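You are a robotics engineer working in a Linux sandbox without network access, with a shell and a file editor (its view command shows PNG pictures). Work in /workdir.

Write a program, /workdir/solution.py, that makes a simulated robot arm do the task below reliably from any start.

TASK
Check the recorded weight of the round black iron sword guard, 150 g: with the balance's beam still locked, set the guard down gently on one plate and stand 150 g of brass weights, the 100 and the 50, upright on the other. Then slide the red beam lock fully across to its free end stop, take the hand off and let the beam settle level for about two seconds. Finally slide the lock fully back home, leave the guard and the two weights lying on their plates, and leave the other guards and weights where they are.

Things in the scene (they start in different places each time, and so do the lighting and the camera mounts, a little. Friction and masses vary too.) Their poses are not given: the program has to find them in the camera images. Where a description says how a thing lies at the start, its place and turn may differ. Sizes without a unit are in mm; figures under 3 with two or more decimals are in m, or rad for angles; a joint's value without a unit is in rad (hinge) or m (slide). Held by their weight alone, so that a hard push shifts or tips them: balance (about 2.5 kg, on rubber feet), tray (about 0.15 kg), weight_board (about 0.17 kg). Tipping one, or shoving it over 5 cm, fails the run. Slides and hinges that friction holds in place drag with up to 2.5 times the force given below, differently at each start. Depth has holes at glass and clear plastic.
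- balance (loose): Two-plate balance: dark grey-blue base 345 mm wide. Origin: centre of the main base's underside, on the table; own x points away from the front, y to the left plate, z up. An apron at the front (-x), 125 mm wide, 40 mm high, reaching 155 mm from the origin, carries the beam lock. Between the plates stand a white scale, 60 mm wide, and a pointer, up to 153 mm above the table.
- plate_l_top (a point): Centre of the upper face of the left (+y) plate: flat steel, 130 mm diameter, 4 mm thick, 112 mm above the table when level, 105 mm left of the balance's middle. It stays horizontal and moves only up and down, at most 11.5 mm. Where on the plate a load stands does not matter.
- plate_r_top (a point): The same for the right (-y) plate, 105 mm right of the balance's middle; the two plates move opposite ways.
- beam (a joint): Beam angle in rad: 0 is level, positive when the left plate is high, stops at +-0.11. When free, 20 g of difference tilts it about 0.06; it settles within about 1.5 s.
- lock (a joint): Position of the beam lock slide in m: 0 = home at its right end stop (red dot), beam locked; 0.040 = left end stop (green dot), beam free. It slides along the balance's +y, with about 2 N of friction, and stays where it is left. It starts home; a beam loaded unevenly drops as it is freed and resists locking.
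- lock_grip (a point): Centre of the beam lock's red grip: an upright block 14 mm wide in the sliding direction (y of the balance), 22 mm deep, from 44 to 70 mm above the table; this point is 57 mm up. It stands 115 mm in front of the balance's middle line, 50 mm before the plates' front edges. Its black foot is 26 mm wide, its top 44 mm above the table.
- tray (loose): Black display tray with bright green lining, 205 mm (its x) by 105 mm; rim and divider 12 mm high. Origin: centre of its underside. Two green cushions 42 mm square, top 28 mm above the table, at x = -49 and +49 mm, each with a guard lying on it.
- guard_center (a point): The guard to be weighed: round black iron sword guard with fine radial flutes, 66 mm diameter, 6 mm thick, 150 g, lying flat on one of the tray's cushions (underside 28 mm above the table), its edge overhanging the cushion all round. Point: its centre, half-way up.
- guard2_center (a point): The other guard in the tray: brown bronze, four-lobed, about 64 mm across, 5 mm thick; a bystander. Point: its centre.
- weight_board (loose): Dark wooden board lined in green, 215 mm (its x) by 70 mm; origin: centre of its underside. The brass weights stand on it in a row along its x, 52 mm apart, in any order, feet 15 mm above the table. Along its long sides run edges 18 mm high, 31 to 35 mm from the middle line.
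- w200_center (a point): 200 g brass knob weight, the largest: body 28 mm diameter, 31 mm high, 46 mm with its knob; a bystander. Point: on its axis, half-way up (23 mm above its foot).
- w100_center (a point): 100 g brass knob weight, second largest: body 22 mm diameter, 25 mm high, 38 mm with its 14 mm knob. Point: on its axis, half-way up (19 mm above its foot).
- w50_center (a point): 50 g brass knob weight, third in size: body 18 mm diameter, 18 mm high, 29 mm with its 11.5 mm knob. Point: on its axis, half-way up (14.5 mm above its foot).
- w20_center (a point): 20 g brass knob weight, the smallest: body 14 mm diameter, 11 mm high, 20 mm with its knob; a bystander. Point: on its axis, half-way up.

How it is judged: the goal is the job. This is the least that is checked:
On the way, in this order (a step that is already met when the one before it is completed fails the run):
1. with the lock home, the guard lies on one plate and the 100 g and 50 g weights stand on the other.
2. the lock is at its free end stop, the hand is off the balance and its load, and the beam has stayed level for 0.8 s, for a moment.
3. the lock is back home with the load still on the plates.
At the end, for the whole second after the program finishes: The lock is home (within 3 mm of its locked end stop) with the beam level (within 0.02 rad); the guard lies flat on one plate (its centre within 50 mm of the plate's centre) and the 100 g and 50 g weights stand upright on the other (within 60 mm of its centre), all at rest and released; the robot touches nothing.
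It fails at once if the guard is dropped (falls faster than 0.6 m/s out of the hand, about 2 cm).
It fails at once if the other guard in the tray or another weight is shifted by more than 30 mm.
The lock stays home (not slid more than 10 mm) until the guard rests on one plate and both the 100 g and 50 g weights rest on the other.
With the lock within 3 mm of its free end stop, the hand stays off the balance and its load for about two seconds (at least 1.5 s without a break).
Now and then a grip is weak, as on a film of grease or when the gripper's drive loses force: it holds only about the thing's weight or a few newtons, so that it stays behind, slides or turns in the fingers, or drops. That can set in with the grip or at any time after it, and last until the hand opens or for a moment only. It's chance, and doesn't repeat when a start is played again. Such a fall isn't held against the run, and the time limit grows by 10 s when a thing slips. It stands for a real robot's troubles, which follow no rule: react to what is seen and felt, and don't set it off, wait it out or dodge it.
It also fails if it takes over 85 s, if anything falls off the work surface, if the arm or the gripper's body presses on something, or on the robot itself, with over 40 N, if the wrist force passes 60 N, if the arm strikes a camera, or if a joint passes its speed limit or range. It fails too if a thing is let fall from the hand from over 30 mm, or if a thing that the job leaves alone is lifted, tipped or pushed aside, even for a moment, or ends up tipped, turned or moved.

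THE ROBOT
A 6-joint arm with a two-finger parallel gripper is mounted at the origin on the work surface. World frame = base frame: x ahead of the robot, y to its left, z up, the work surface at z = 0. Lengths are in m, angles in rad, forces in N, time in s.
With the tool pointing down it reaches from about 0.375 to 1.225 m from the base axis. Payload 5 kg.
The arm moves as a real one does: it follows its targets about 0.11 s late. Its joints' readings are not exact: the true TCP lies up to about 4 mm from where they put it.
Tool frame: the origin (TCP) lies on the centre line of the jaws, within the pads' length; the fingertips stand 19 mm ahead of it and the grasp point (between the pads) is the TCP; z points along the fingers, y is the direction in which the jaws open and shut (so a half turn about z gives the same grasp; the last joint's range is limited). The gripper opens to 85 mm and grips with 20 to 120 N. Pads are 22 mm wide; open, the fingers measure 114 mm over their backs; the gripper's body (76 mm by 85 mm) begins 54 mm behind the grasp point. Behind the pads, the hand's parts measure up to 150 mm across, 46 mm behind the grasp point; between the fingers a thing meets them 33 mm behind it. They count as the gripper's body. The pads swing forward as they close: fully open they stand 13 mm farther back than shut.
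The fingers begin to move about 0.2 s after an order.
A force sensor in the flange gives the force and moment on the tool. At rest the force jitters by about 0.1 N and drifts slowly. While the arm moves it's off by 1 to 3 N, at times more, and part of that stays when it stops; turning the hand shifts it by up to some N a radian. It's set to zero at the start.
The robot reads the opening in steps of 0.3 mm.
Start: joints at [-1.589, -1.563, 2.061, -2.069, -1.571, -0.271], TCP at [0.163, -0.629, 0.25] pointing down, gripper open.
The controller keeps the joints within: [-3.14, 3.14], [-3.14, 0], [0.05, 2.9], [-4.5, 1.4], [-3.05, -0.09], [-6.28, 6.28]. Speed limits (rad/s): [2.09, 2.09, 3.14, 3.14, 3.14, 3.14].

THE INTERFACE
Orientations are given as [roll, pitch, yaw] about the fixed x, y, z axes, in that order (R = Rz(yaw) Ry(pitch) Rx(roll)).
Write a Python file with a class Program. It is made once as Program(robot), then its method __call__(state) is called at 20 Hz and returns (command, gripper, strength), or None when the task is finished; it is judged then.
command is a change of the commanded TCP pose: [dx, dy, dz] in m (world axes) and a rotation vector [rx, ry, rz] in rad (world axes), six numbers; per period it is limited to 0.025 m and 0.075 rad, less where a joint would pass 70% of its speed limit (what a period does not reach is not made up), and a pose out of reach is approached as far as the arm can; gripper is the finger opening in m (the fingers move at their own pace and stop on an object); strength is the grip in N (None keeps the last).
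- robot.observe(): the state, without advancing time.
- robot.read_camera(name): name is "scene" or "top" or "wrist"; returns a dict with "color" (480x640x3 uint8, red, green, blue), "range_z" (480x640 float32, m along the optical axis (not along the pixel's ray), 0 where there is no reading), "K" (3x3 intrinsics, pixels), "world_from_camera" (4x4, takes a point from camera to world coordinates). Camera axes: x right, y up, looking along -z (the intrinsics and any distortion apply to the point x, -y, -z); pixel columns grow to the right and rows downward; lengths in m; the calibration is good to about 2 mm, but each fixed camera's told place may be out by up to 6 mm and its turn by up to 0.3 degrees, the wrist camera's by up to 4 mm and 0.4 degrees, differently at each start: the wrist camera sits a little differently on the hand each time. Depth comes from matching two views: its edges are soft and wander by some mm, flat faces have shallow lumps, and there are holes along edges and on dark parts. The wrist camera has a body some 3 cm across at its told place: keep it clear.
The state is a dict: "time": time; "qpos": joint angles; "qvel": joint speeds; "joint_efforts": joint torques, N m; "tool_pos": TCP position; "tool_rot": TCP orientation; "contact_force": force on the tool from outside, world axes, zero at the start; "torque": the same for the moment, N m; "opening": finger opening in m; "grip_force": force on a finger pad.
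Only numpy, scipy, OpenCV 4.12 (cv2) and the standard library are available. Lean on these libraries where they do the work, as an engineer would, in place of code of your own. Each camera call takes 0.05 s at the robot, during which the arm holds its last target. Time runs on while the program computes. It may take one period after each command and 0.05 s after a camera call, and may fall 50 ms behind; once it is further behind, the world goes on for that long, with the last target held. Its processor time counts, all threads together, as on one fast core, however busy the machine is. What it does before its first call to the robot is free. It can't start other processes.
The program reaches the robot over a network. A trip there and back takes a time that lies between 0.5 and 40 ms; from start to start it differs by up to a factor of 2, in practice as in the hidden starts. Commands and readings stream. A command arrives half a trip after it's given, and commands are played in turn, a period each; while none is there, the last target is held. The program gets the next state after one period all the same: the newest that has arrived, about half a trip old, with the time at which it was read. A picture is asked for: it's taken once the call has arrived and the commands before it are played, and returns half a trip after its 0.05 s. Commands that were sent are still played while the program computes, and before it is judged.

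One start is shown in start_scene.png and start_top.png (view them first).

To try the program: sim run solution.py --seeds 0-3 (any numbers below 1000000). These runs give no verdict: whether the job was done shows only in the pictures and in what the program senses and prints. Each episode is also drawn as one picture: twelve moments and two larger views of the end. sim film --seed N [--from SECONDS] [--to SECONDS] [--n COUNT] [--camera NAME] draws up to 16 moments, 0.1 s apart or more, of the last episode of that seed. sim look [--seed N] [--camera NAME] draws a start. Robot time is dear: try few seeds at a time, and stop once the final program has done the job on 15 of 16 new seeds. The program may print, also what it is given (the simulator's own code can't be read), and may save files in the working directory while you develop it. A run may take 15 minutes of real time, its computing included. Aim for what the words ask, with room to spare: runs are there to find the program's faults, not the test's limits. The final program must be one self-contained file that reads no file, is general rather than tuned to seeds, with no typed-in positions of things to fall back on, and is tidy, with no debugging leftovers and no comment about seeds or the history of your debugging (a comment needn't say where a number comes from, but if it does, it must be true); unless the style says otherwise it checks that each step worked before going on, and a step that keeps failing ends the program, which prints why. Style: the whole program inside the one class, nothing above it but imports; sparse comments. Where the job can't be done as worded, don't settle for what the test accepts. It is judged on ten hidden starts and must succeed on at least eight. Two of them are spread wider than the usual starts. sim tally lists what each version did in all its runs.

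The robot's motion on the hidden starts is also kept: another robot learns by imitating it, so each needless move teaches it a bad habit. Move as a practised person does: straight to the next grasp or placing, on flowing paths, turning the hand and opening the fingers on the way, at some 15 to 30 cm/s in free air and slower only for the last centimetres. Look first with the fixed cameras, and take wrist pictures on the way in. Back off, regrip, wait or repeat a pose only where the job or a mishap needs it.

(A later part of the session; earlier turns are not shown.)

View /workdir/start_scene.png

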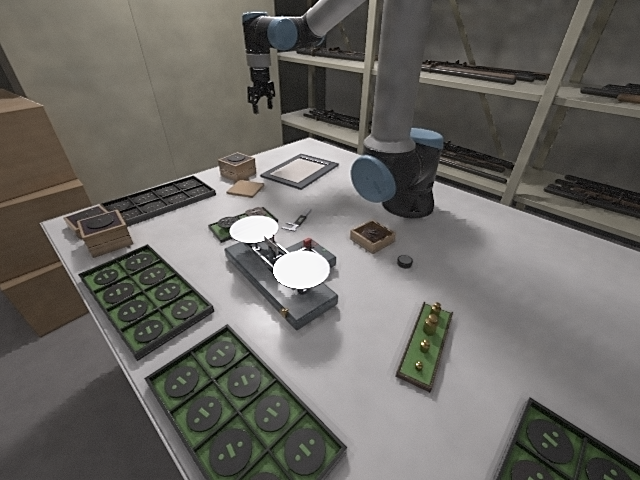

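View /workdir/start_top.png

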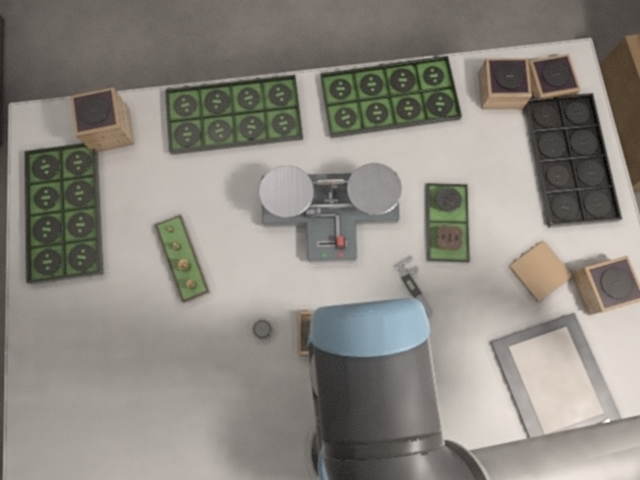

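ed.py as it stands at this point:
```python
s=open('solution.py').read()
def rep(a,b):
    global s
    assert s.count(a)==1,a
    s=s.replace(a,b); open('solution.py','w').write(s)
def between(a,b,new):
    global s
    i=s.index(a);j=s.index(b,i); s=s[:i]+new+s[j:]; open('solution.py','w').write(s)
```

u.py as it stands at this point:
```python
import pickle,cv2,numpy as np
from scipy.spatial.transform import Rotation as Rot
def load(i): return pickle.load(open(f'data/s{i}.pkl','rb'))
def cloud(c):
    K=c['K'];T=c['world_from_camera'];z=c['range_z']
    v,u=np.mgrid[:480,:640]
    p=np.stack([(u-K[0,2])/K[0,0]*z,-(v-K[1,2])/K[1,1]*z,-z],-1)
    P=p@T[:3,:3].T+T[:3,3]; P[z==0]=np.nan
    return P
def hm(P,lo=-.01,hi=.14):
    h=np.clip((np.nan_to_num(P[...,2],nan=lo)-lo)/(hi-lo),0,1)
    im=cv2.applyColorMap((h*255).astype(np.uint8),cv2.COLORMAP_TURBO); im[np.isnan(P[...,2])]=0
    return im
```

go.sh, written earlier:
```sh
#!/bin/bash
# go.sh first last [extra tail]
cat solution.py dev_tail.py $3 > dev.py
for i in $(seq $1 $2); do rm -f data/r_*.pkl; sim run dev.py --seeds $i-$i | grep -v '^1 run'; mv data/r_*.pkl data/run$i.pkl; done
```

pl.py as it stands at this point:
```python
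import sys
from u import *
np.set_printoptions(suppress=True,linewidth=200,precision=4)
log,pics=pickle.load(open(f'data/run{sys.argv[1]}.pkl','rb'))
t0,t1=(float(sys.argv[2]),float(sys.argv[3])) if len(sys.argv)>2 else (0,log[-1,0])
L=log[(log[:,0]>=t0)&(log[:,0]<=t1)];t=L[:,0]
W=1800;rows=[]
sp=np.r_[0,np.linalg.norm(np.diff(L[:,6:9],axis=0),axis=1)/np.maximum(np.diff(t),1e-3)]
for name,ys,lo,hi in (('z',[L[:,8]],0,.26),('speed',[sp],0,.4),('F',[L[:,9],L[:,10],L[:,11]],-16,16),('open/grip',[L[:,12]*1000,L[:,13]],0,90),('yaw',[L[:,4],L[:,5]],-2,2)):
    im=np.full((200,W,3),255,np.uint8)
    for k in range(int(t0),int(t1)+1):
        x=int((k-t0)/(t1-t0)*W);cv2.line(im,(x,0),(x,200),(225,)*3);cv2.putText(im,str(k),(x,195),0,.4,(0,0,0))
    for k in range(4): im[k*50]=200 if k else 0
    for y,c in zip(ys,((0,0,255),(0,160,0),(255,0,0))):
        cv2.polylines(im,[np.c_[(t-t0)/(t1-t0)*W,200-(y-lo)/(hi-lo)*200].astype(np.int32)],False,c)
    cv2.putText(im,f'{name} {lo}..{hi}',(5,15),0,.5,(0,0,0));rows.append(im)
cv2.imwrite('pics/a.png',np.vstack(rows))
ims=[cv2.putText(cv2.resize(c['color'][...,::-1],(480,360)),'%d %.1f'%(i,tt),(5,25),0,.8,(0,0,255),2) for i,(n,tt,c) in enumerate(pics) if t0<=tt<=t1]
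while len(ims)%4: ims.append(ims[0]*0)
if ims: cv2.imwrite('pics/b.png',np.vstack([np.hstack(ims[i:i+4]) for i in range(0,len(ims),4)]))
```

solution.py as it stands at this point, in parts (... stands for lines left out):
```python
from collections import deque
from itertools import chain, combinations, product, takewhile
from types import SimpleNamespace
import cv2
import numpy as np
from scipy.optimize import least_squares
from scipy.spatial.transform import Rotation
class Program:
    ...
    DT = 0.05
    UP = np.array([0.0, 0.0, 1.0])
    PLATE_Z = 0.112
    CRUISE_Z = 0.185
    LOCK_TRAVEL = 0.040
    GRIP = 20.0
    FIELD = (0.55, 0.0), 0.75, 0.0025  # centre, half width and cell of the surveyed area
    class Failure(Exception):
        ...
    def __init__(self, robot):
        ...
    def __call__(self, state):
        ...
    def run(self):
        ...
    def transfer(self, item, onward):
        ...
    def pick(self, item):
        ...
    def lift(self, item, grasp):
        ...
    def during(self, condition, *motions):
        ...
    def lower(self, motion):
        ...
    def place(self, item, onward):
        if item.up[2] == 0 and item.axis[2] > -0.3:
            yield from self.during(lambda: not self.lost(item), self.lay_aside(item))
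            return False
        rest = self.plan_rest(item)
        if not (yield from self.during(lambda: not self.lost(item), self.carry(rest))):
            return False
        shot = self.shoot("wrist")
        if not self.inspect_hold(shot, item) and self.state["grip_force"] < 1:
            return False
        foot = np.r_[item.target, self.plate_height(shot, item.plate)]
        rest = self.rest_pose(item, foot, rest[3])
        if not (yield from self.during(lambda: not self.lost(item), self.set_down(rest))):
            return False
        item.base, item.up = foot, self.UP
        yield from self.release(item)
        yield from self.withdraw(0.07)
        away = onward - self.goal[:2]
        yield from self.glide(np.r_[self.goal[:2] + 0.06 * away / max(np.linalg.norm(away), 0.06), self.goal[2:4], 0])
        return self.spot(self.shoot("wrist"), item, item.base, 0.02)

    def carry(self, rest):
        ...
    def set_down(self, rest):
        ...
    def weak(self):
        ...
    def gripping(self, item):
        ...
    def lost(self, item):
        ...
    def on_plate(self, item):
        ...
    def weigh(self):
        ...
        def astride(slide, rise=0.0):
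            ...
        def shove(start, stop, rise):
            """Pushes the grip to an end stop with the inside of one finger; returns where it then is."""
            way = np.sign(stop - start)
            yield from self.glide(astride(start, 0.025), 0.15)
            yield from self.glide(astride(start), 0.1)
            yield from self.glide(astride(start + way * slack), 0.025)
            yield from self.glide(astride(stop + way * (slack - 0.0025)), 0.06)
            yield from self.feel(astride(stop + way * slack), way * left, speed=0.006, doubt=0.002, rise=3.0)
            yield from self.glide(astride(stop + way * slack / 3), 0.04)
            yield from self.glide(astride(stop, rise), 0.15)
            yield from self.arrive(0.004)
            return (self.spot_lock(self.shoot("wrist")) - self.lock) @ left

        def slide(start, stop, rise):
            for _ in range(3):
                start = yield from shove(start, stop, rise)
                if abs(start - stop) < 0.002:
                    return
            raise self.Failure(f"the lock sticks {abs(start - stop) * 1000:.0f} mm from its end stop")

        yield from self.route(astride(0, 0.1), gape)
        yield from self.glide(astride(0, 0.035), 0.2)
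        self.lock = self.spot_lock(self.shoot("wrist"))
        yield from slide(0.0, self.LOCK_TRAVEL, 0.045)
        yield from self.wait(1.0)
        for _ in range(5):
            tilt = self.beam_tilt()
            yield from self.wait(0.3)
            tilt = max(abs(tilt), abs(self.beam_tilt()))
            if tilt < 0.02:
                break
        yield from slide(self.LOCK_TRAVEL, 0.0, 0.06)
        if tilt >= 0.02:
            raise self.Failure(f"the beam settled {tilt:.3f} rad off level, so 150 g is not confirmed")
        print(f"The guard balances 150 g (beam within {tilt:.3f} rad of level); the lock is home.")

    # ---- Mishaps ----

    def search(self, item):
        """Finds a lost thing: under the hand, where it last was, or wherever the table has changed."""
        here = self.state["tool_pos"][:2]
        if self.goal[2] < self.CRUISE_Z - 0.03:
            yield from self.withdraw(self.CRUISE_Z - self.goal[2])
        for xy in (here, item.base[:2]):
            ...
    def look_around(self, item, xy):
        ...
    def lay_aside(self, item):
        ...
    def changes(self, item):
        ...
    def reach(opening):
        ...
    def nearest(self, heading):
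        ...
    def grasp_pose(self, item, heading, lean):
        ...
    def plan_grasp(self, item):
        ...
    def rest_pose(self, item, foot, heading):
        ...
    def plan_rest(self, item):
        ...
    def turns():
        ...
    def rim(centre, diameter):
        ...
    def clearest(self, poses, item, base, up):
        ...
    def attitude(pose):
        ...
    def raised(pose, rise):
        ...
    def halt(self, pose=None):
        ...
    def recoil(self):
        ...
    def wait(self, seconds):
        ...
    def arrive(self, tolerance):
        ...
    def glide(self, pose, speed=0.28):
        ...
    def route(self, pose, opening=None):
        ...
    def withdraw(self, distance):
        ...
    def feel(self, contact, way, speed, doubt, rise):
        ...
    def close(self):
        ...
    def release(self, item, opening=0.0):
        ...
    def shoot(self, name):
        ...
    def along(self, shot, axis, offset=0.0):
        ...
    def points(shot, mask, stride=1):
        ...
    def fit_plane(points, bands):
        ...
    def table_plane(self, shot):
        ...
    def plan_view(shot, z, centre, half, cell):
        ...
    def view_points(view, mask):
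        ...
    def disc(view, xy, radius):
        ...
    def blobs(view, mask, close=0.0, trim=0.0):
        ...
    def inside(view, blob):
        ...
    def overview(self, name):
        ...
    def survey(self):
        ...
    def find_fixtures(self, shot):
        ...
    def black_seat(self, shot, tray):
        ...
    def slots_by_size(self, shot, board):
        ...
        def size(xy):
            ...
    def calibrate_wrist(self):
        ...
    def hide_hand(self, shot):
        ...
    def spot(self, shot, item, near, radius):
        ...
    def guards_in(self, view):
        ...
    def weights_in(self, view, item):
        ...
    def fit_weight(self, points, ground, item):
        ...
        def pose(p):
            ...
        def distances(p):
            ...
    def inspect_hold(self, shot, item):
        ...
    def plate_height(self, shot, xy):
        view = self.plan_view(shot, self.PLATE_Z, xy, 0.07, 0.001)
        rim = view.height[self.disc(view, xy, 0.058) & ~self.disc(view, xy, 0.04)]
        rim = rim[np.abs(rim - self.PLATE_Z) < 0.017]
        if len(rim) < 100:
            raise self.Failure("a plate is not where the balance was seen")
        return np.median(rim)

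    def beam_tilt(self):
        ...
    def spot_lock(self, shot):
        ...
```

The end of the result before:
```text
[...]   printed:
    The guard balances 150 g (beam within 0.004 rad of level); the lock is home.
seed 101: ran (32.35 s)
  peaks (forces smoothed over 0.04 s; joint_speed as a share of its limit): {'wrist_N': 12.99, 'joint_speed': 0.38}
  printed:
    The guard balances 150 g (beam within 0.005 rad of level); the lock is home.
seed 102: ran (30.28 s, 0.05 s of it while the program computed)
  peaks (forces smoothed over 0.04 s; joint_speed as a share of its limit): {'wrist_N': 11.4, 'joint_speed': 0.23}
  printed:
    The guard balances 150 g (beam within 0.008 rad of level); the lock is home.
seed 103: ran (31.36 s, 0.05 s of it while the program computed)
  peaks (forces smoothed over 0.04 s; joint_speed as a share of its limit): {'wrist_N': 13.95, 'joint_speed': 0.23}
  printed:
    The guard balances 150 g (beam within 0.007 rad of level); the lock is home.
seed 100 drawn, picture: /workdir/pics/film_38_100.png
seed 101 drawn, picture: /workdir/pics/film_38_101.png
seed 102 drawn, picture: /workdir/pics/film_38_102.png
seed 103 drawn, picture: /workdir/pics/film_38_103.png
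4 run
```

```bash
cd /workdir; sim run solution.py --seeds 104-109 | grep -v drawn; cat > ends.py <<'E'
import sys,glob,cv2,numpy as np,os
ims=[]
for s in range(int(sys.argv[1]),int(sys.argv[2])+1):
    f=max(glob.glob(f'pics/film_*_{s}.png'),key=os.path.getmtime);im=cv2.imread(f)[675:]
    im=np.hstack([cv2.resize(im[:,:600],(400,300)),cv2.resize(im[60:300,700:1110],(512,300),interpolation=cv2.INTER_CUBIC)])
    ims.append(cv2.putText(im,str(s),(410,25),0,.8,(0,0,255),2))
if len(ims)%2: ims.append(ims[0]*0)
cv2.imwrite('pics/a.png',np.vstack([np.hstack(ims[i:i+2]) for i in range(0,len(ims),2)]))
E
python3 ends.py 100 109
```

View /workdir/pics/a.png

```text
seed 104: ran (30.3 s, 0.06 s of it while the program computed)
  peaks (forces smoothed over 0.04 s; joint_speed as a share of its limit): {'wrist_N': 13.66, 'joint_speed': 0.32}
  printed:
    The guard balances 150 g (beam within 0.006 rad of level); the lock is home.
seed 105: ran (30.96 s)
  peaks (forces smoothed over 0.04 s; joint_speed as a share of its limit): {'wrist_N': 8.98, 'joint_speed': 0.26}
  printed:
    The guard balances 150 g (beam within 0.004 rad of level); the lock is home.
seed 106: ran (30.26 s)
  peaks (forces smoothed over 0.04 s; joint_speed as a share of its limit): {'wrist_N': 12.7, 'joint_speed': 0.26}
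  printed:
    The guard balances 150 g (beam within 0.003 rad of level); the lock is home.
seed 107: ran (30.7 s)
  peaks (forces smoothed over 0.04 s; joint_speed as a share of its limit): {'wrist_N': 8.6, 'joint_speed': 0.4}
  printed:
    The guard balances 150 g (beam within 0.005 rad of level); the lock is home.
seed 108: ran (30.82 s)
  peaks (forces smoothed over 0.04 s; joint_speed as a share of its limit): {'wrist_N': 10.75, 'joint_speed': 0.28}
  printed:
    The guard balances 150 g (beam within 0.003 rad of level); the lock is home.
seed 109: ran (30.26 s)
  peaks (forces smoothed over 0.04 s; joint_speed as a share of its limit): {'wrist_N': 10.34, 'joint_speed': 0.22}
  printed:
    The guard slipped as it was lifted; trying again.
    Stopped: a plate is not where the balance was seen
6 run
```

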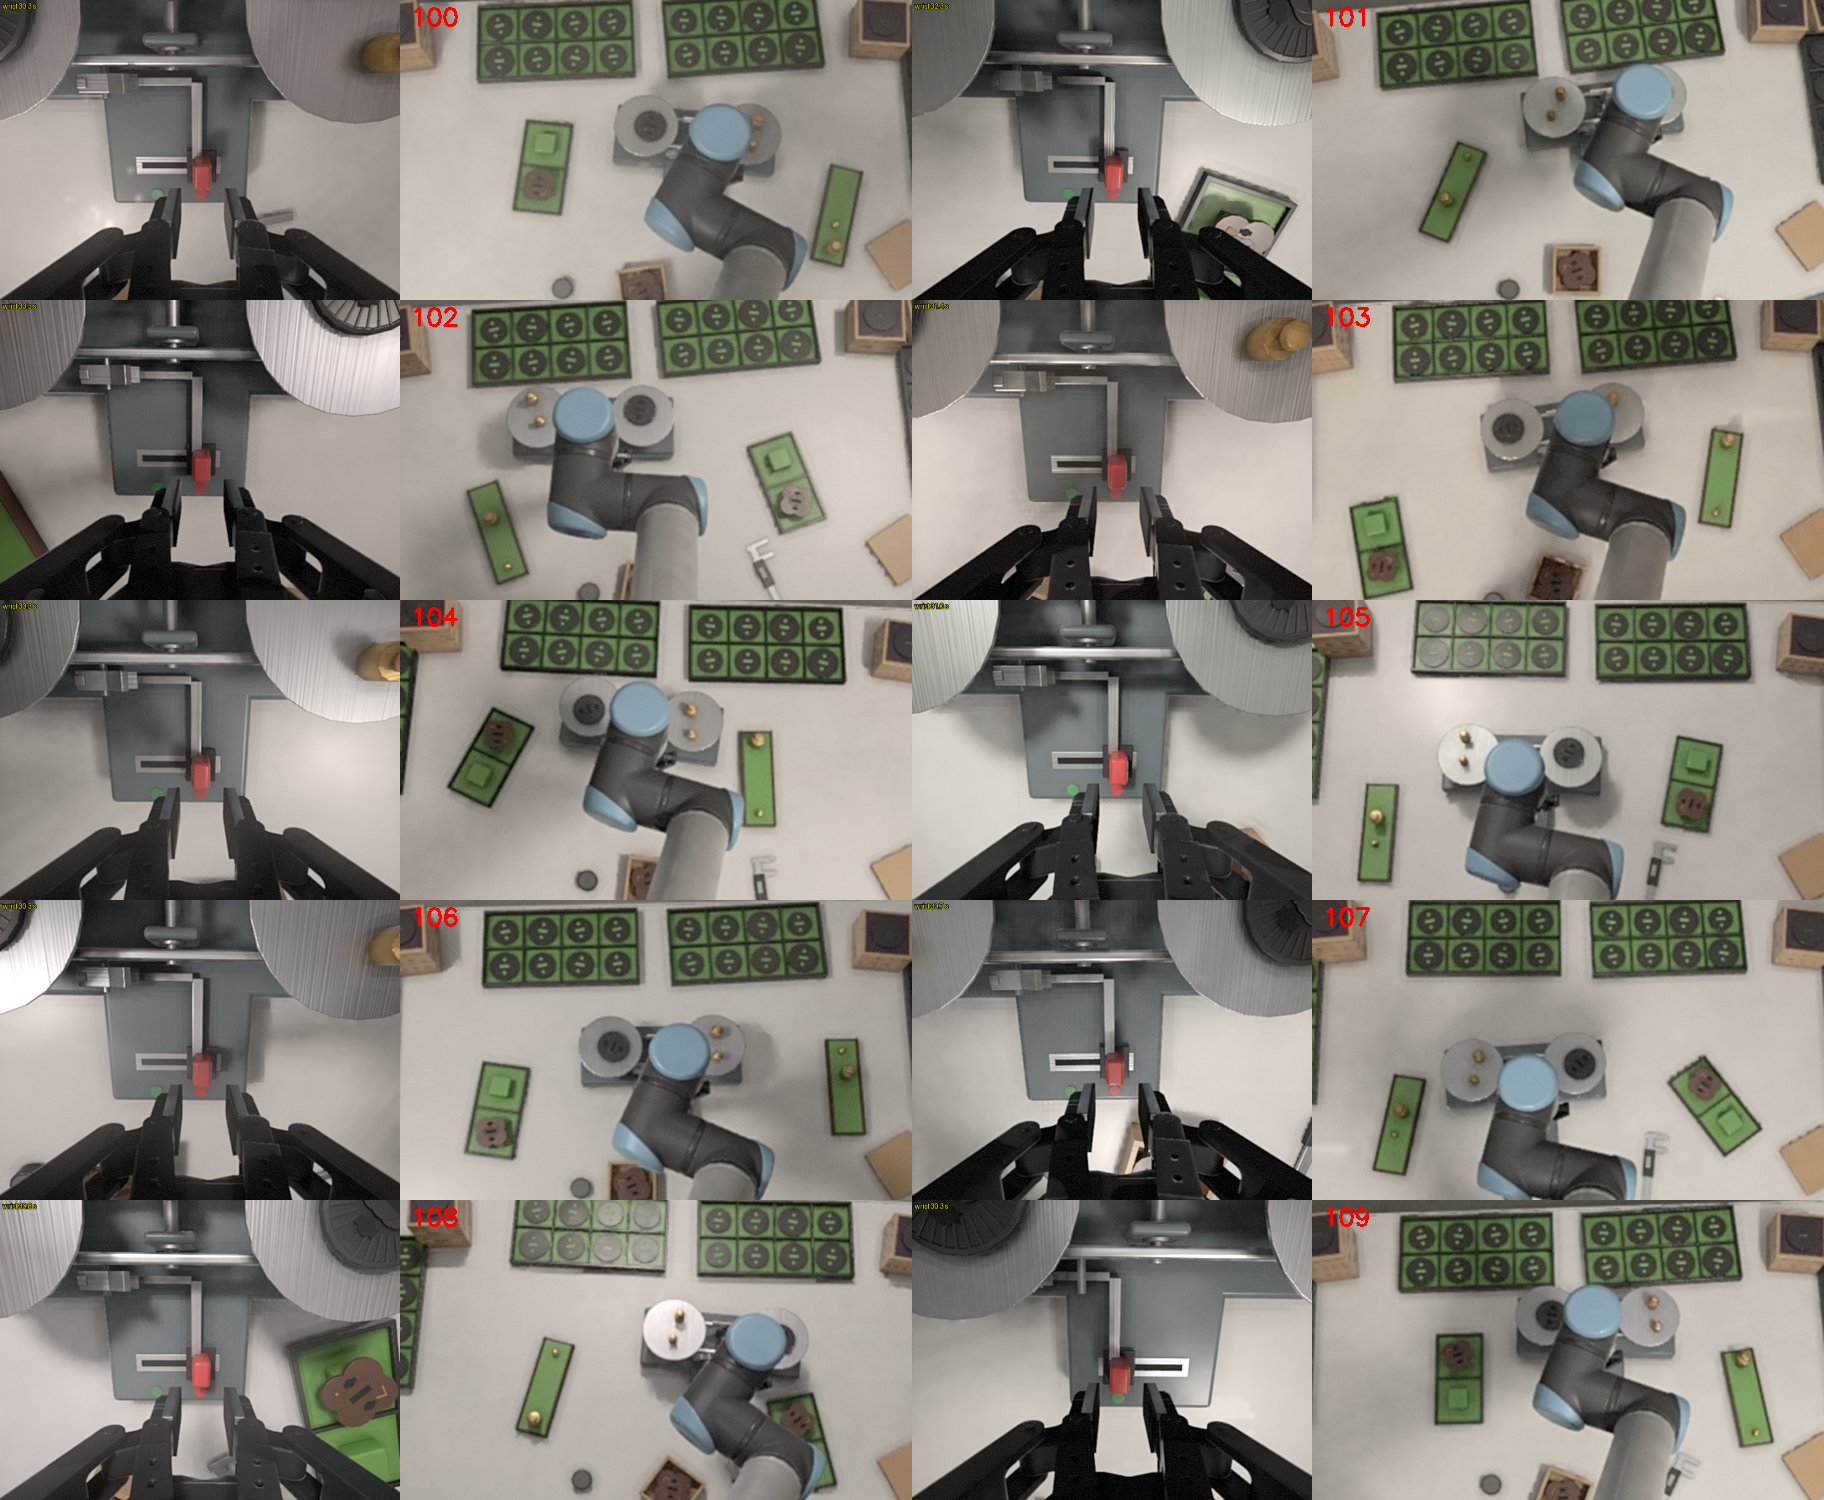

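```bash
cd /workdir; python3 - <<'E'
from ed import *
between("        def slide(start","    # ---- Mishaps",'''        def slide(start, stop, rise):
            way = np.sign(stop - start)
            for _ in range(3):
                start = yield from shove(start, stop, rise)
                if (stop - start) * way < 0.002:
                    return
            raise self.Failure(f"the lock sticks {abs(start - stop) * 1000:.0f} mm from its end stop")

        yield from self.route(astride(0, 0.1), gape)
        yield from self.glide(astride(0, 0.035), 0.2)
        surveyed, self.lock = self.lock, self.spot_lock(self.shoot("wrist"))
        self.plates = self.plates + (self.lock - surveyed)[:2]
        yield from slide(0.0, self.LOCK_TRAVEL, 0.07)
        yield from self.wait(0.8)
        for _ in range(6):
            first = self.beam_tilt()
            yield from self.wait(0.3)
            tilt = np.abs([first, self.beam_tilt()]).max()
            if tilt < 0.02:
                break
        yield from slide(self.LOCK_TRAVEL, 0.0, 0.06)
        if not tilt < 0.02:
            raise self.Failure(f"the beam was not seen level (tilt {tilt:.3f} rad), so 150 g is not confirmed")
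        print(f"The guard balances 150 g (beam within {tilt:.3f} rad of level); the lock is home.")

''')
rep('''        if len(rim) < 100:
            raise self.Failure("a plate is not where the balance was seen")
        return np.median(rim)
''','''        return np.median(rim) if len(rim) > 100 else np.nan
''')
rep('''        rest = self.rest_pose(item, foot, rest[3])
''','''        if np.isnan(foot[2]):
            raise self.Failure(f"cannot see the plate under the {item.name}")
        rest = self.rest_pose(item, foot, rest[3])
''')
rep("self.disc(view, xy, 0.058)","self.disc(view, xy, 0.061)")
rep("yield from self.glide(astride(stop, rise), 0.15)","yield from self.glide(astride(stop, rise), 0.18)")
rep("yield from self.glide(astride(start, 0.025), 0.15)","yield from self.glide(astride(start, 0.025), 0.18)")
E
cat > t.py <<'E'

Dev=Program
class Program(Dev):
    def plate_height(s,shot,xy):
        v=s.plan_view(shot,s.PLATE_Z,xy,.07,.001);r=v.height[s.disc(v,xy,.061)&~s.disc(v,xy,.04)];r=r[abs(r-.112)<.017]
        s.say('plate',len(r),np.percentile(r,[10,50,90]));return Dev.plate_height(s,shot,xy)
E
./go.sh 109 109 t.py; python3 pl.py 109
```

View /workdir/pics/a.png

```text
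seed 109: ran (30.51 s)
  peaks (forces smoothed over 0.04 s; joint_speed as a share of its limit): {'wrist_N': 14.0, 'joint_speed': 0.22}
  printed:
    2.17 spot 2 100 g weight True [ 0.5446 -0.3776  0.0132]  d [ 2.1 12.2]
    5.16 hold True [0. 0. 0.] [ 0.  0. -1.] 0.020944 22
    5.16 plate 3999 [0.1097 0.1105 0.1114]
    6.35 feel gap -1.6 F 0.9
    7.30 spot 4 100 g weight True [ 0.691  -0.1722  0.1088]  d [-0.6 -0.2]
    8.64 spot 5 50 g weight True [ 0.4825 -0.3908  0.0129]  d [-8.2  4.8]
    11.64 hold True [0. 0. 0.] [ 0.  0. -1.] 0.016864 21
    11.64 plate 5441 [0.1079 0.1088 0.1097]
    12.74 feel gap -0.3 F 1.2
    13.69 spot 7 50 g weight True [ 0.6408 -0.1776  0.1084]  d [-0.5 -0.1]
    15.48 spot 8 guard True [0.5243 0.2435 0.0255]  d [-3.1 12. ]
    18.52 hold True [ 0.  -0.   0.1] [ 0.  0. -1.] 0.064192 20
    18.52 plate 3638 [0.1113 0.1121 0.113 ]
    19.62 feel gap -1.0 F 0.2
    20.57 spot 10 guard True [0.6758 0.0358 0.109 ]  d [ 0.2 -0.3]
    21.47 lock 11.5 [ 3.7 11.4 -2.5]
    23.72 feel gap -0.4 F 12.6
    24.67 lock 40.1 [ 1.5 40.   0.1]
    25.56 plate 2166 [0.1086 0.1095 0.1106]
    25.56 plate 1056 [0.1101 0.1109 0.1118]
    25.95 plate 2170 [0.1086 0.1095 0.1106]
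    25.95 plate 1055 [0.1101 0.1109 0.1118]
    28.24 feel gap 0.1 F 5.8
    29.09 lock 0.5 [-0.3  0.5  0.1]
    The guard balances 150 g (beam within 0.007 rad of level); the lock is home.
seed 109 drawn, picture: /workdir/pics/film_45_109.png
```

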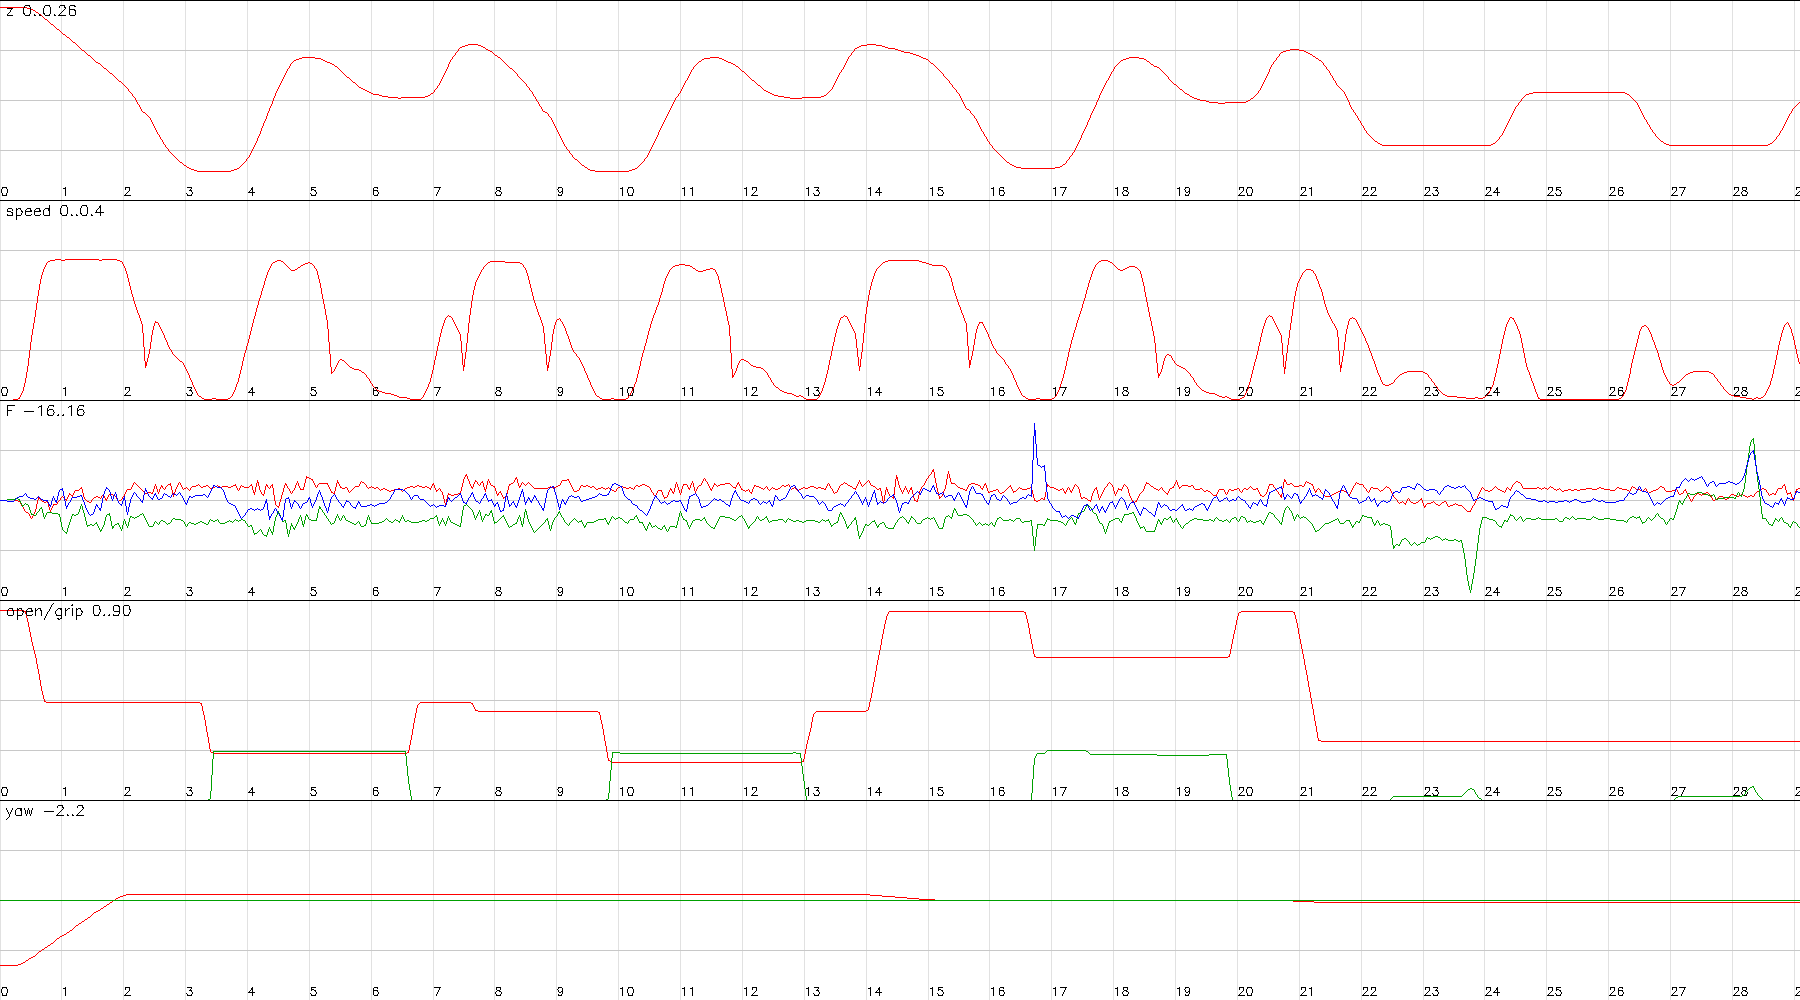

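```bash
cd /workdir; sim run solution.py --seeds 200-207 | grep -v -e drawn -e printed; python3 ends.py 200 207
```

View /workdir/pics/a.png

```text
seed 200: ran (30.76 s)
  peaks (forces smoothed over 0.04 s; joint_speed as a share of its limit): {'wrist_N': 13.41, 'joint_speed': 0.24}
    The guard balances 150 g (beam within 0.003 rad of level); the lock is home.
seed 201: ran (30.31 s)
  peaks (forces smoothed over 0.04 s; joint_speed as a share of its limit): {'wrist_N': 14.41, 'joint_speed': 0.35}
    The guard balances 150 g (beam within 0.003 rad of level); the lock is home.
seed 202: ran (31.83 s, 0.05 s of it while the program computed)
  peaks (forces smoothed over 0.04 s; joint_speed as a share of its limit): {'wrist_N': 13.08, 'joint_speed': 0.24}
    The guard balances 150 g (beam within 0.007 rad of level); the lock is home.
seed 203: ran (32.46 s)
  peaks (forces smoothed over 0.04 s; joint_speed as a share of its limit): {'wrist_N': 11.77, 'joint_speed': 0.23}
    The grip on the 50 g weight is weak; gripping again.
    The grip on the guard is weak; gripping again.
    The guard balances 150 g (beam within 0.006 rad of level); the lock is home.
seed 204: ran (30.26 s)
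  peaks (forces smoothed over 0.04 s; joint_speed as a share of its limit): {'wrist_N': 8.87, 'joint_speed': 0.3}
    The guard balances 150 g (beam within 0.007 rad of level); the lock is home.
seed 205: ran (30.91 s)
  peaks (forces smoothed over 0.04 s; joint_speed as a share of its limit): {'wrist_N': 8.2, 'joint_speed': 0.23}
    The guard balances 150 g (beam within 0.004 rad of level); the lock is home.
seed 206: ran (30.56 s)
  peaks (forces smoothed over 0.04 s; joint_speed as a share of its limit): {'wrist_N': 10.78, 'joint_speed': 0.25}
    The guard balances 150 g (beam within 0.003 rad of level); the lock is home.
seed 207: ran (30.24 s)
  peaks (forces smoothed over 0.04 s; joint_speed as a share of its limit): {'wrist_N': 11.51, 'joint_speed': 0.28}
    The guard balances 150 g (beam within 0.006 rad of level); the lock is home.
8 run
```

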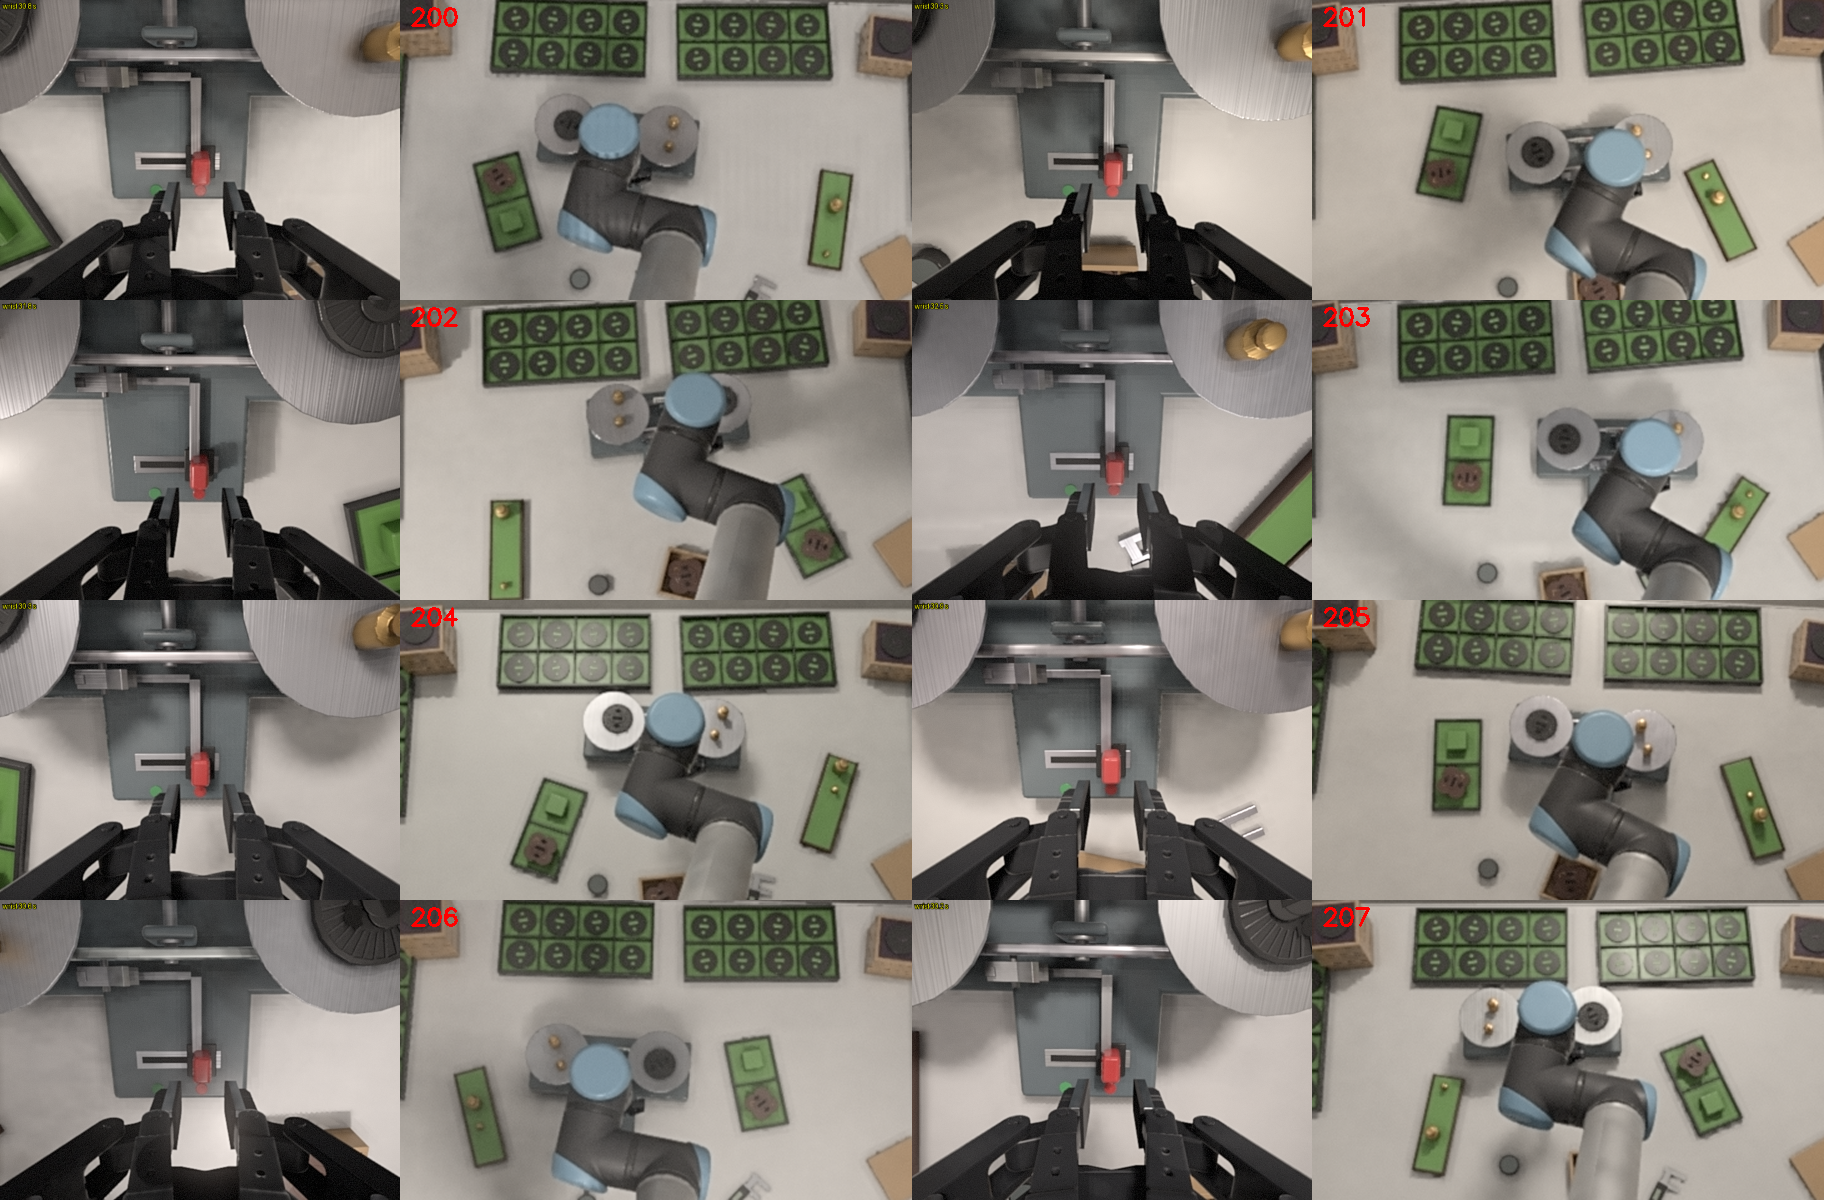

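```bash
cd /workdir; sim run solution.py --seeds 208-215 | grep -v -e drawn -e printed; python3 ends.py 208 215; sim tally | tail -5
```

View /workdir/pics/a.png

```text
seed 208: ran (32.02 s, 0.07 s of it while the program computed)
  peaks (forces smoothed over 0.04 s; joint_speed as a share of its limit): {'wrist_N': 12.64, 'joint_speed': 0.25}
    The grip on the guard is weak; gripping again.
    The guard balances 150 g (beam within 0.006 rad of level); the lock is home.
seed 209: ran (31.41 s)
  peaks (forces smoothed over 0.04 s; joint_speed as a share of its limit): {'wrist_N': 7.59, 'joint_speed': 0.25}
    The guard balances 150 g (beam within 0.003 rad of level); the lock is home.
seed 210: ran (30.85 s, 0.14 s of it while the program computed)
  peaks (forces smoothed over 0.04 s; joint_speed as a share of its limit): {'wrist_N': 12.28, 'joint_speed': 0.25}
    The guard balances 150 g (beam within 0.005 rad of level); the lock is home.
seed 211: ran (29.88 s)
  peaks (forces smoothed over 0.04 s; joint_speed as a share of its limit): {'wrist_N': 13.8, 'joint_speed': 0.41}
    The guard balances 150 g (beam within 0.003 rad of level); the lock is home.
seed 212: ran (30.18 s)
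  peaks (forces smoothed over 0.04 s; joint_speed as a share of its limit): {'wrist_N': 15.15, 'joint_speed': 0.36}
    The guard balances 150 g (beam within 0.001 rad of level); the lock is home.
seed 213: ran (29.49 s)
  peaks (forces smoothed over 0.04 s; joint_speed as a share of its limit): {'wrist_N': 10.29, 'joint_speed': 0.26}
    The guard balances 150 g (beam within 0.005 rad of level); the lock is home.
seed 214: ran (31.56 s)
  peaks (forces smoothed over 0.04 s; joint_speed as a share of its limit): {'wrist_N': 17.82, 'joint_speed': 0.25}
    The grip on the guard is weak; gripping again.
    The guard balances 150 g (beam within 0.003 rad of level); the lock is home.
seed 215: ran (30.66 s)
  peaks (forces smoothed over 0.04 s; joint_speed as a share of its limit): {'wrist_N': 11.77, 'joint_speed': 0.24}
    The guard balances 150 g (beam within 0.004 rad of level); the lock is home.
8 run
version 14, dev.py: 1 runs, on seeds 9; peak wrist force 12 N, highest fall 104 mm, largest shift of a thing to be left alone 2 mm
version 15, dev.py: 1 runs, on seeds 1; peak wrist force 10 N, highest fall 95 mm, largest shift of a thing to be left alone 0 mm
version 16, solution.py: 10 runs, on seeds 100-109; peak wrist force 14 N, highest fall 10 mm, largest shift of a thing to be left alone 2 mm
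version 17, dev.py: 1 runs, on seeds 109; peak wrist force 14 N, highest fall 0 mm, largest shift of a thing to be left alone 1 mm
version 18, solution.py as it stands: 16 runs, on seeds 200-215; peak wrist force 18 N, highest fall 0 mm, largest shift of a thing to be left alone 6 mm
```

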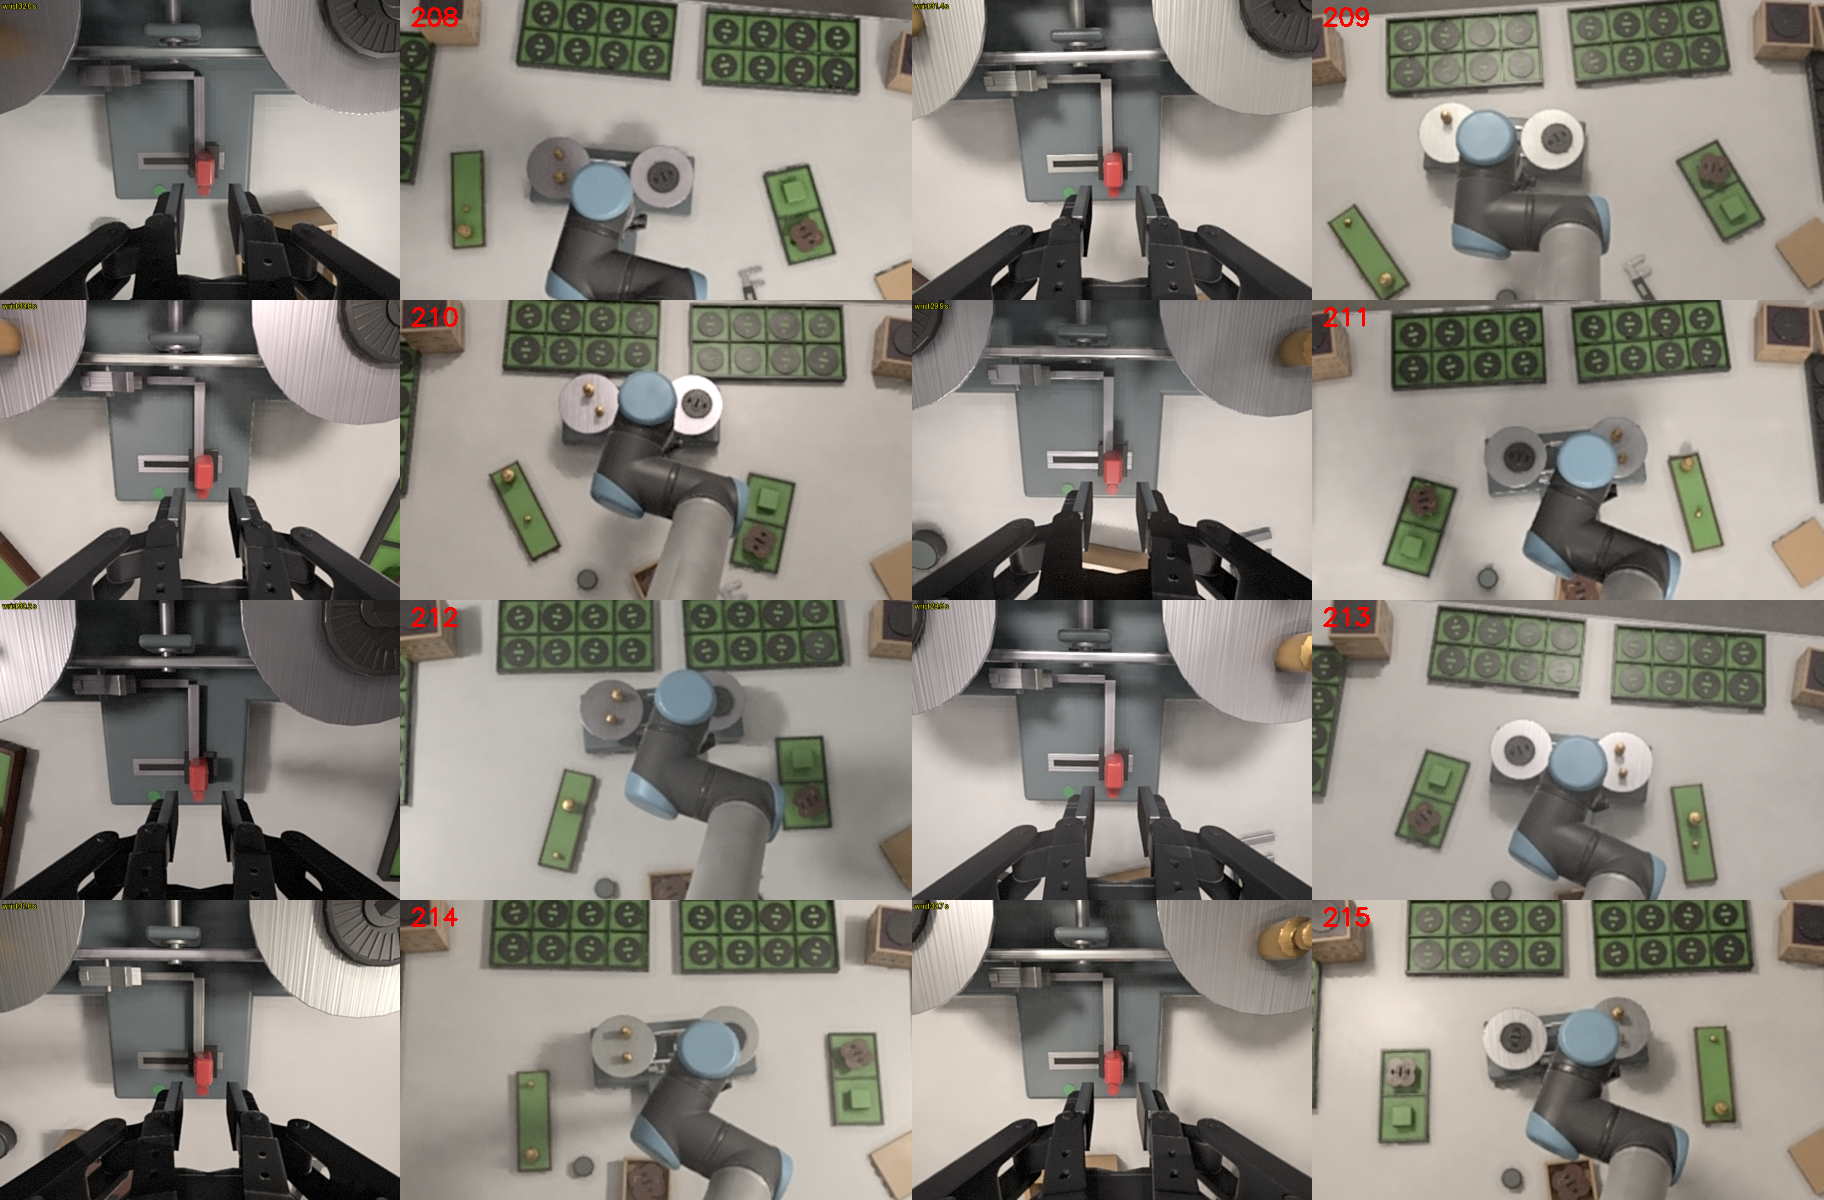

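```bash
cd /workdir; for s in 203 208 214; do echo "# $s" > t.py; ./go.sh $s $s t.py | grep -E "seed|guard|weak"; done; sim tally | tail -4; python3 - <<'E'
from u import *
np.set_printoptions(suppress=True,linewidth=200,precision=4)
for s in (203,208,214):
    log,pics=pickle.load(open(f'data/run{s}.pkl','rb'))
    i=np.nonzero((log[:,14]==0)&(log[:,12]>.06)&(log[:,12]<.08))[0][0]
    print(s);print(log[i-2:i+12][:,[0,3,6,7,8,9,10,11,12,13]])
E
```

```text
seed 203: ran (29.46 s)
    14.78 spot 8 guard True [0.6352 0.2277 0.0253]  d [-2.8 -4.3]
    19.65 spot 10 guard True [0.5912 0.0196 0.1101]  d [-0.1 -0.3]
    The guard balances 150 g (beam within 0.006 rad of level); the lock is home.
seed 203 drawn, picture: /workdir/pics/film_62_203.png
seed 208: ran (30.46 s)
    2.44 spot 2 guard True [ 0.5481 -0.264   0.025 ]  d [ 0.9 -1.3]
    7.66 spot 4 guard True [0.5258 0.0215 0.1075]  d [-0.7  0. ]
    The guard balances 150 g (beam within 0.005 rad of level); the lock is home.
seed 208 drawn, picture: /workdir/pics/film_63_208.png
seed 214: ran (29.92 s, 0.06 s of it while the program computed)
    1.95 spot 2 guard True [ 0.5012 -0.4219  0.0252]  d [6.6 7.5]
    7.33 spot 4 guard True [ 0.597  -0.1359  0.1077]  d [-1.5 -0.2]
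    The guard balances 150 g (beam within 0.002 rad of level); the lock is home.
seed 214 drawn, picture: /workdir/pics/film_64_214.png
version 18, solution.py as it stands: 16 runs, on seeds 200-215; peak wrist force 18 N, highest fall 0 mm, largest shift of a thing to be left alone 6 mm
version 19, dev.py: 1 runs, on seeds 203; peak wrist force 12 N, highest fall 0 mm, largest shift of a thing to be left alone 0 mm
version 20, dev.py: 1 runs, on seeds 208; peak wrist force 13 N, highest fall 0 mm, largest shift of a thing to be left alone 1 mm
version 21, dev.py: 1 runs, on seeds 214; peak wrist force 18 N, highest fall 0 mm, largest shift of a thing to be left alone 1 mm
203
[[15.7667  0.0408  0.6351  0.2277  0.041   3.566  -1.3935  0.1277  0.0849  0.    ]
 [15.8167  0.0408  0.6352  0.2277  0.0408  4.2291 -1.2955  0.3651  0.0835  0.    ]
 [15.8667  0.0408  0.6352  0.2277  0.0408  3.8349 -1.6505  0.2863  0.0772  0.    ]
 [15.9167  0.0408  0.6352  0.2277  0.0407  3.5107 -1.5967 -0.0293  0.0704  0.    ]
 [15.9667  0.0408  0.6353  0.2277  0.0408  0.1836 -1.962  11.3522  0.0645 19.6396]
 [16.0167  0.0408  0.6355  0.2278  0.0411  1.7386 -1.7369  7.8575  0.0642 20.1128]
 [16.0667  0.0412  0.6355  0.2278  0.0411  1.5395 -1.5288  7.3967  0.0642 20.1796]
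 [16.1167  0.0421  0.6355  0.2278  0.0411  2.1446 -1.5883  7.2469  0.0642 20.3087]
 [16.1667  0.0438  0.6355  0.2278  0.0412  3.3379 -1.6297  4.3574  0.0642 20.9265]
 [16.2167  0.0467  0.6354  0.2277  0.0413  4.4321 -1.7301 -1.0486  0.0642 22.3847]
 [16.2667  0.051   0.6351  0.2277  0.0417  3.2085 -1.6275 -1.3489  0.0642 22.4347]
 [16.3167  0.0568  0.635   0.2277  0.0429  3.4795 -1.0187 -1.8757  0.0642 22.4379]
 [16.3667  0.0641  0.635   0.2277  0.045   3.7663 -1.7026 -2.3725  0.0642 22.4462]
 [16.4167  0.0724  0.6349  0.2277  0.0484  3.0926 -1.7655 -2.6587  0.0642 22.4517]]
208
[[ 3.425   0.0405  0.548  -0.2639  0.0407  3.4585  3.1804  0.4227  0.0849  0.    ]
 [ 3.475   0.0405  0.548  -0.2639  0.0405  3.6135  3.3574  0.9313  0.0835  0.    ]
 [ 3.525   0.0405  0.5481 -0.2639  0.0405  3.4996  3.1568  0.4803  0.0772  0.    ]
 [ 3.575   0.0405  0.5481 -0.264   0.0405  3.4693  3.2476  0.7523  0.0704  0.    ]
 [ 3.625   0.0405  0.5481 -0.264   0.0405 -0.1099  3.6582  7.9404  0.0645 20.5426]
 [ 3.675   0.0405  0.5481 -0.264   0.0406  1.2962  4.2221  6.2268  0.0645 20.6176]
 [ 3.725   0.0409  0.5481 -0.264   0.0406  0.7954  4.3234  6.0642  0.0642 20.702 ]
 [ 3.775   0.0418  0.5481 -0.264   0.0406  1.679   4.1367  5.8727  0.0642 20.8213]
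 [ 3.825   0.0435  0.5481 -0.264   0.0407  2.5448  3.7517  2.9928  0.0642 21.4153]
 [ 3.875   0.0463  0.5481 -0.264   0.0408  3.0418  3.5154 -1.3392  0.0642 22.4367]
 [ 3.925   0.0507  0.548  -0.2639  0.0414  3.5622  3.3378 -1.4712  0.0642 22.4532]
 [ 3.975   0.0565  0.5479 -0.2638  0.0426  3.5636  3.3735 -1.7838  0.0642 22.4619]
 [ 4.025   0.0637  0.5479 -0.2638  0.0447  3.0414  3.2432 -2.0941  0.0642 22.4705]
 [ 4.075   0.0718  0.5478 -0.2638  0.0481  3.0442  2.6976 -1.8167  0.0642 22.4778]]
214
[[ 2.9917  0.0406  0.5011 -0.4219  0.0409  3.687  -8.8356  0.8065  0.0849  0.    ]
 [ 3.0417  0.0406  0.5012 -0.4219  0.0407  3.9082 -8.9369  0.6676  0.0835  0.    ]
 [ 3.0917  0.0406  0.5012 -0.4219  0.0407  3.6632 -8.9846  0.8256  0.0772  0.    ]
 [ 3.1417  0.0406  0.5012 -0.4219  0.0406  3.5802 -8.8107  0.7256  0.0704  0.    ]
 [ 3.1917  0.0406  0.5013 -0.4221  0.0407  2.8948 -7.035   6.026   0.0645 20.4075]
 [ 3.2417  0.0407  0.5013 -0.4221  0.0408  3.0574 -7.1016  5.1981  0.0642 20.8596]
 [ 3.2917  0.0411  0.5013 -0.422   0.0408  2.8595 -7.4887  4.8823  0.0642 20.9213]
 [ 3.3417  0.0419  0.5013 -0.4221  0.0408  3.7884 -7.7351  4.5773  0.0642 21.0284]
 [ 3.3917  0.0437  0.5013 -0.422   0.0409  3.9058 -8.6769  2.6309  0.0642 21.5031]
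 [ 3.4417  0.0465  0.5013 -0.422   0.0411  3.6599 -9.2367 -0.8612  0.0642 22.4504]
 [ 3.4917  0.0509  0.5011 -0.4218  0.0416  4.0163 -9.2594 -2.2742  0.0642 22.4474]
 [ 3.5417  0.0567  0.5011 -0.4218  0.0427  3.7312 -9.3045 -2.5229  0.0642 22.454 ]
 [ 3.5917  0.0639  0.501  -0.4217  0.0449  3.9772 -8.6526 -2.2586  0.0642 22.4629]
 [ 3.6417  0.0719  0.501  -0.4217  0.0483  3.457  -9.327  -2.1906  0.0642 22.4695]]
```

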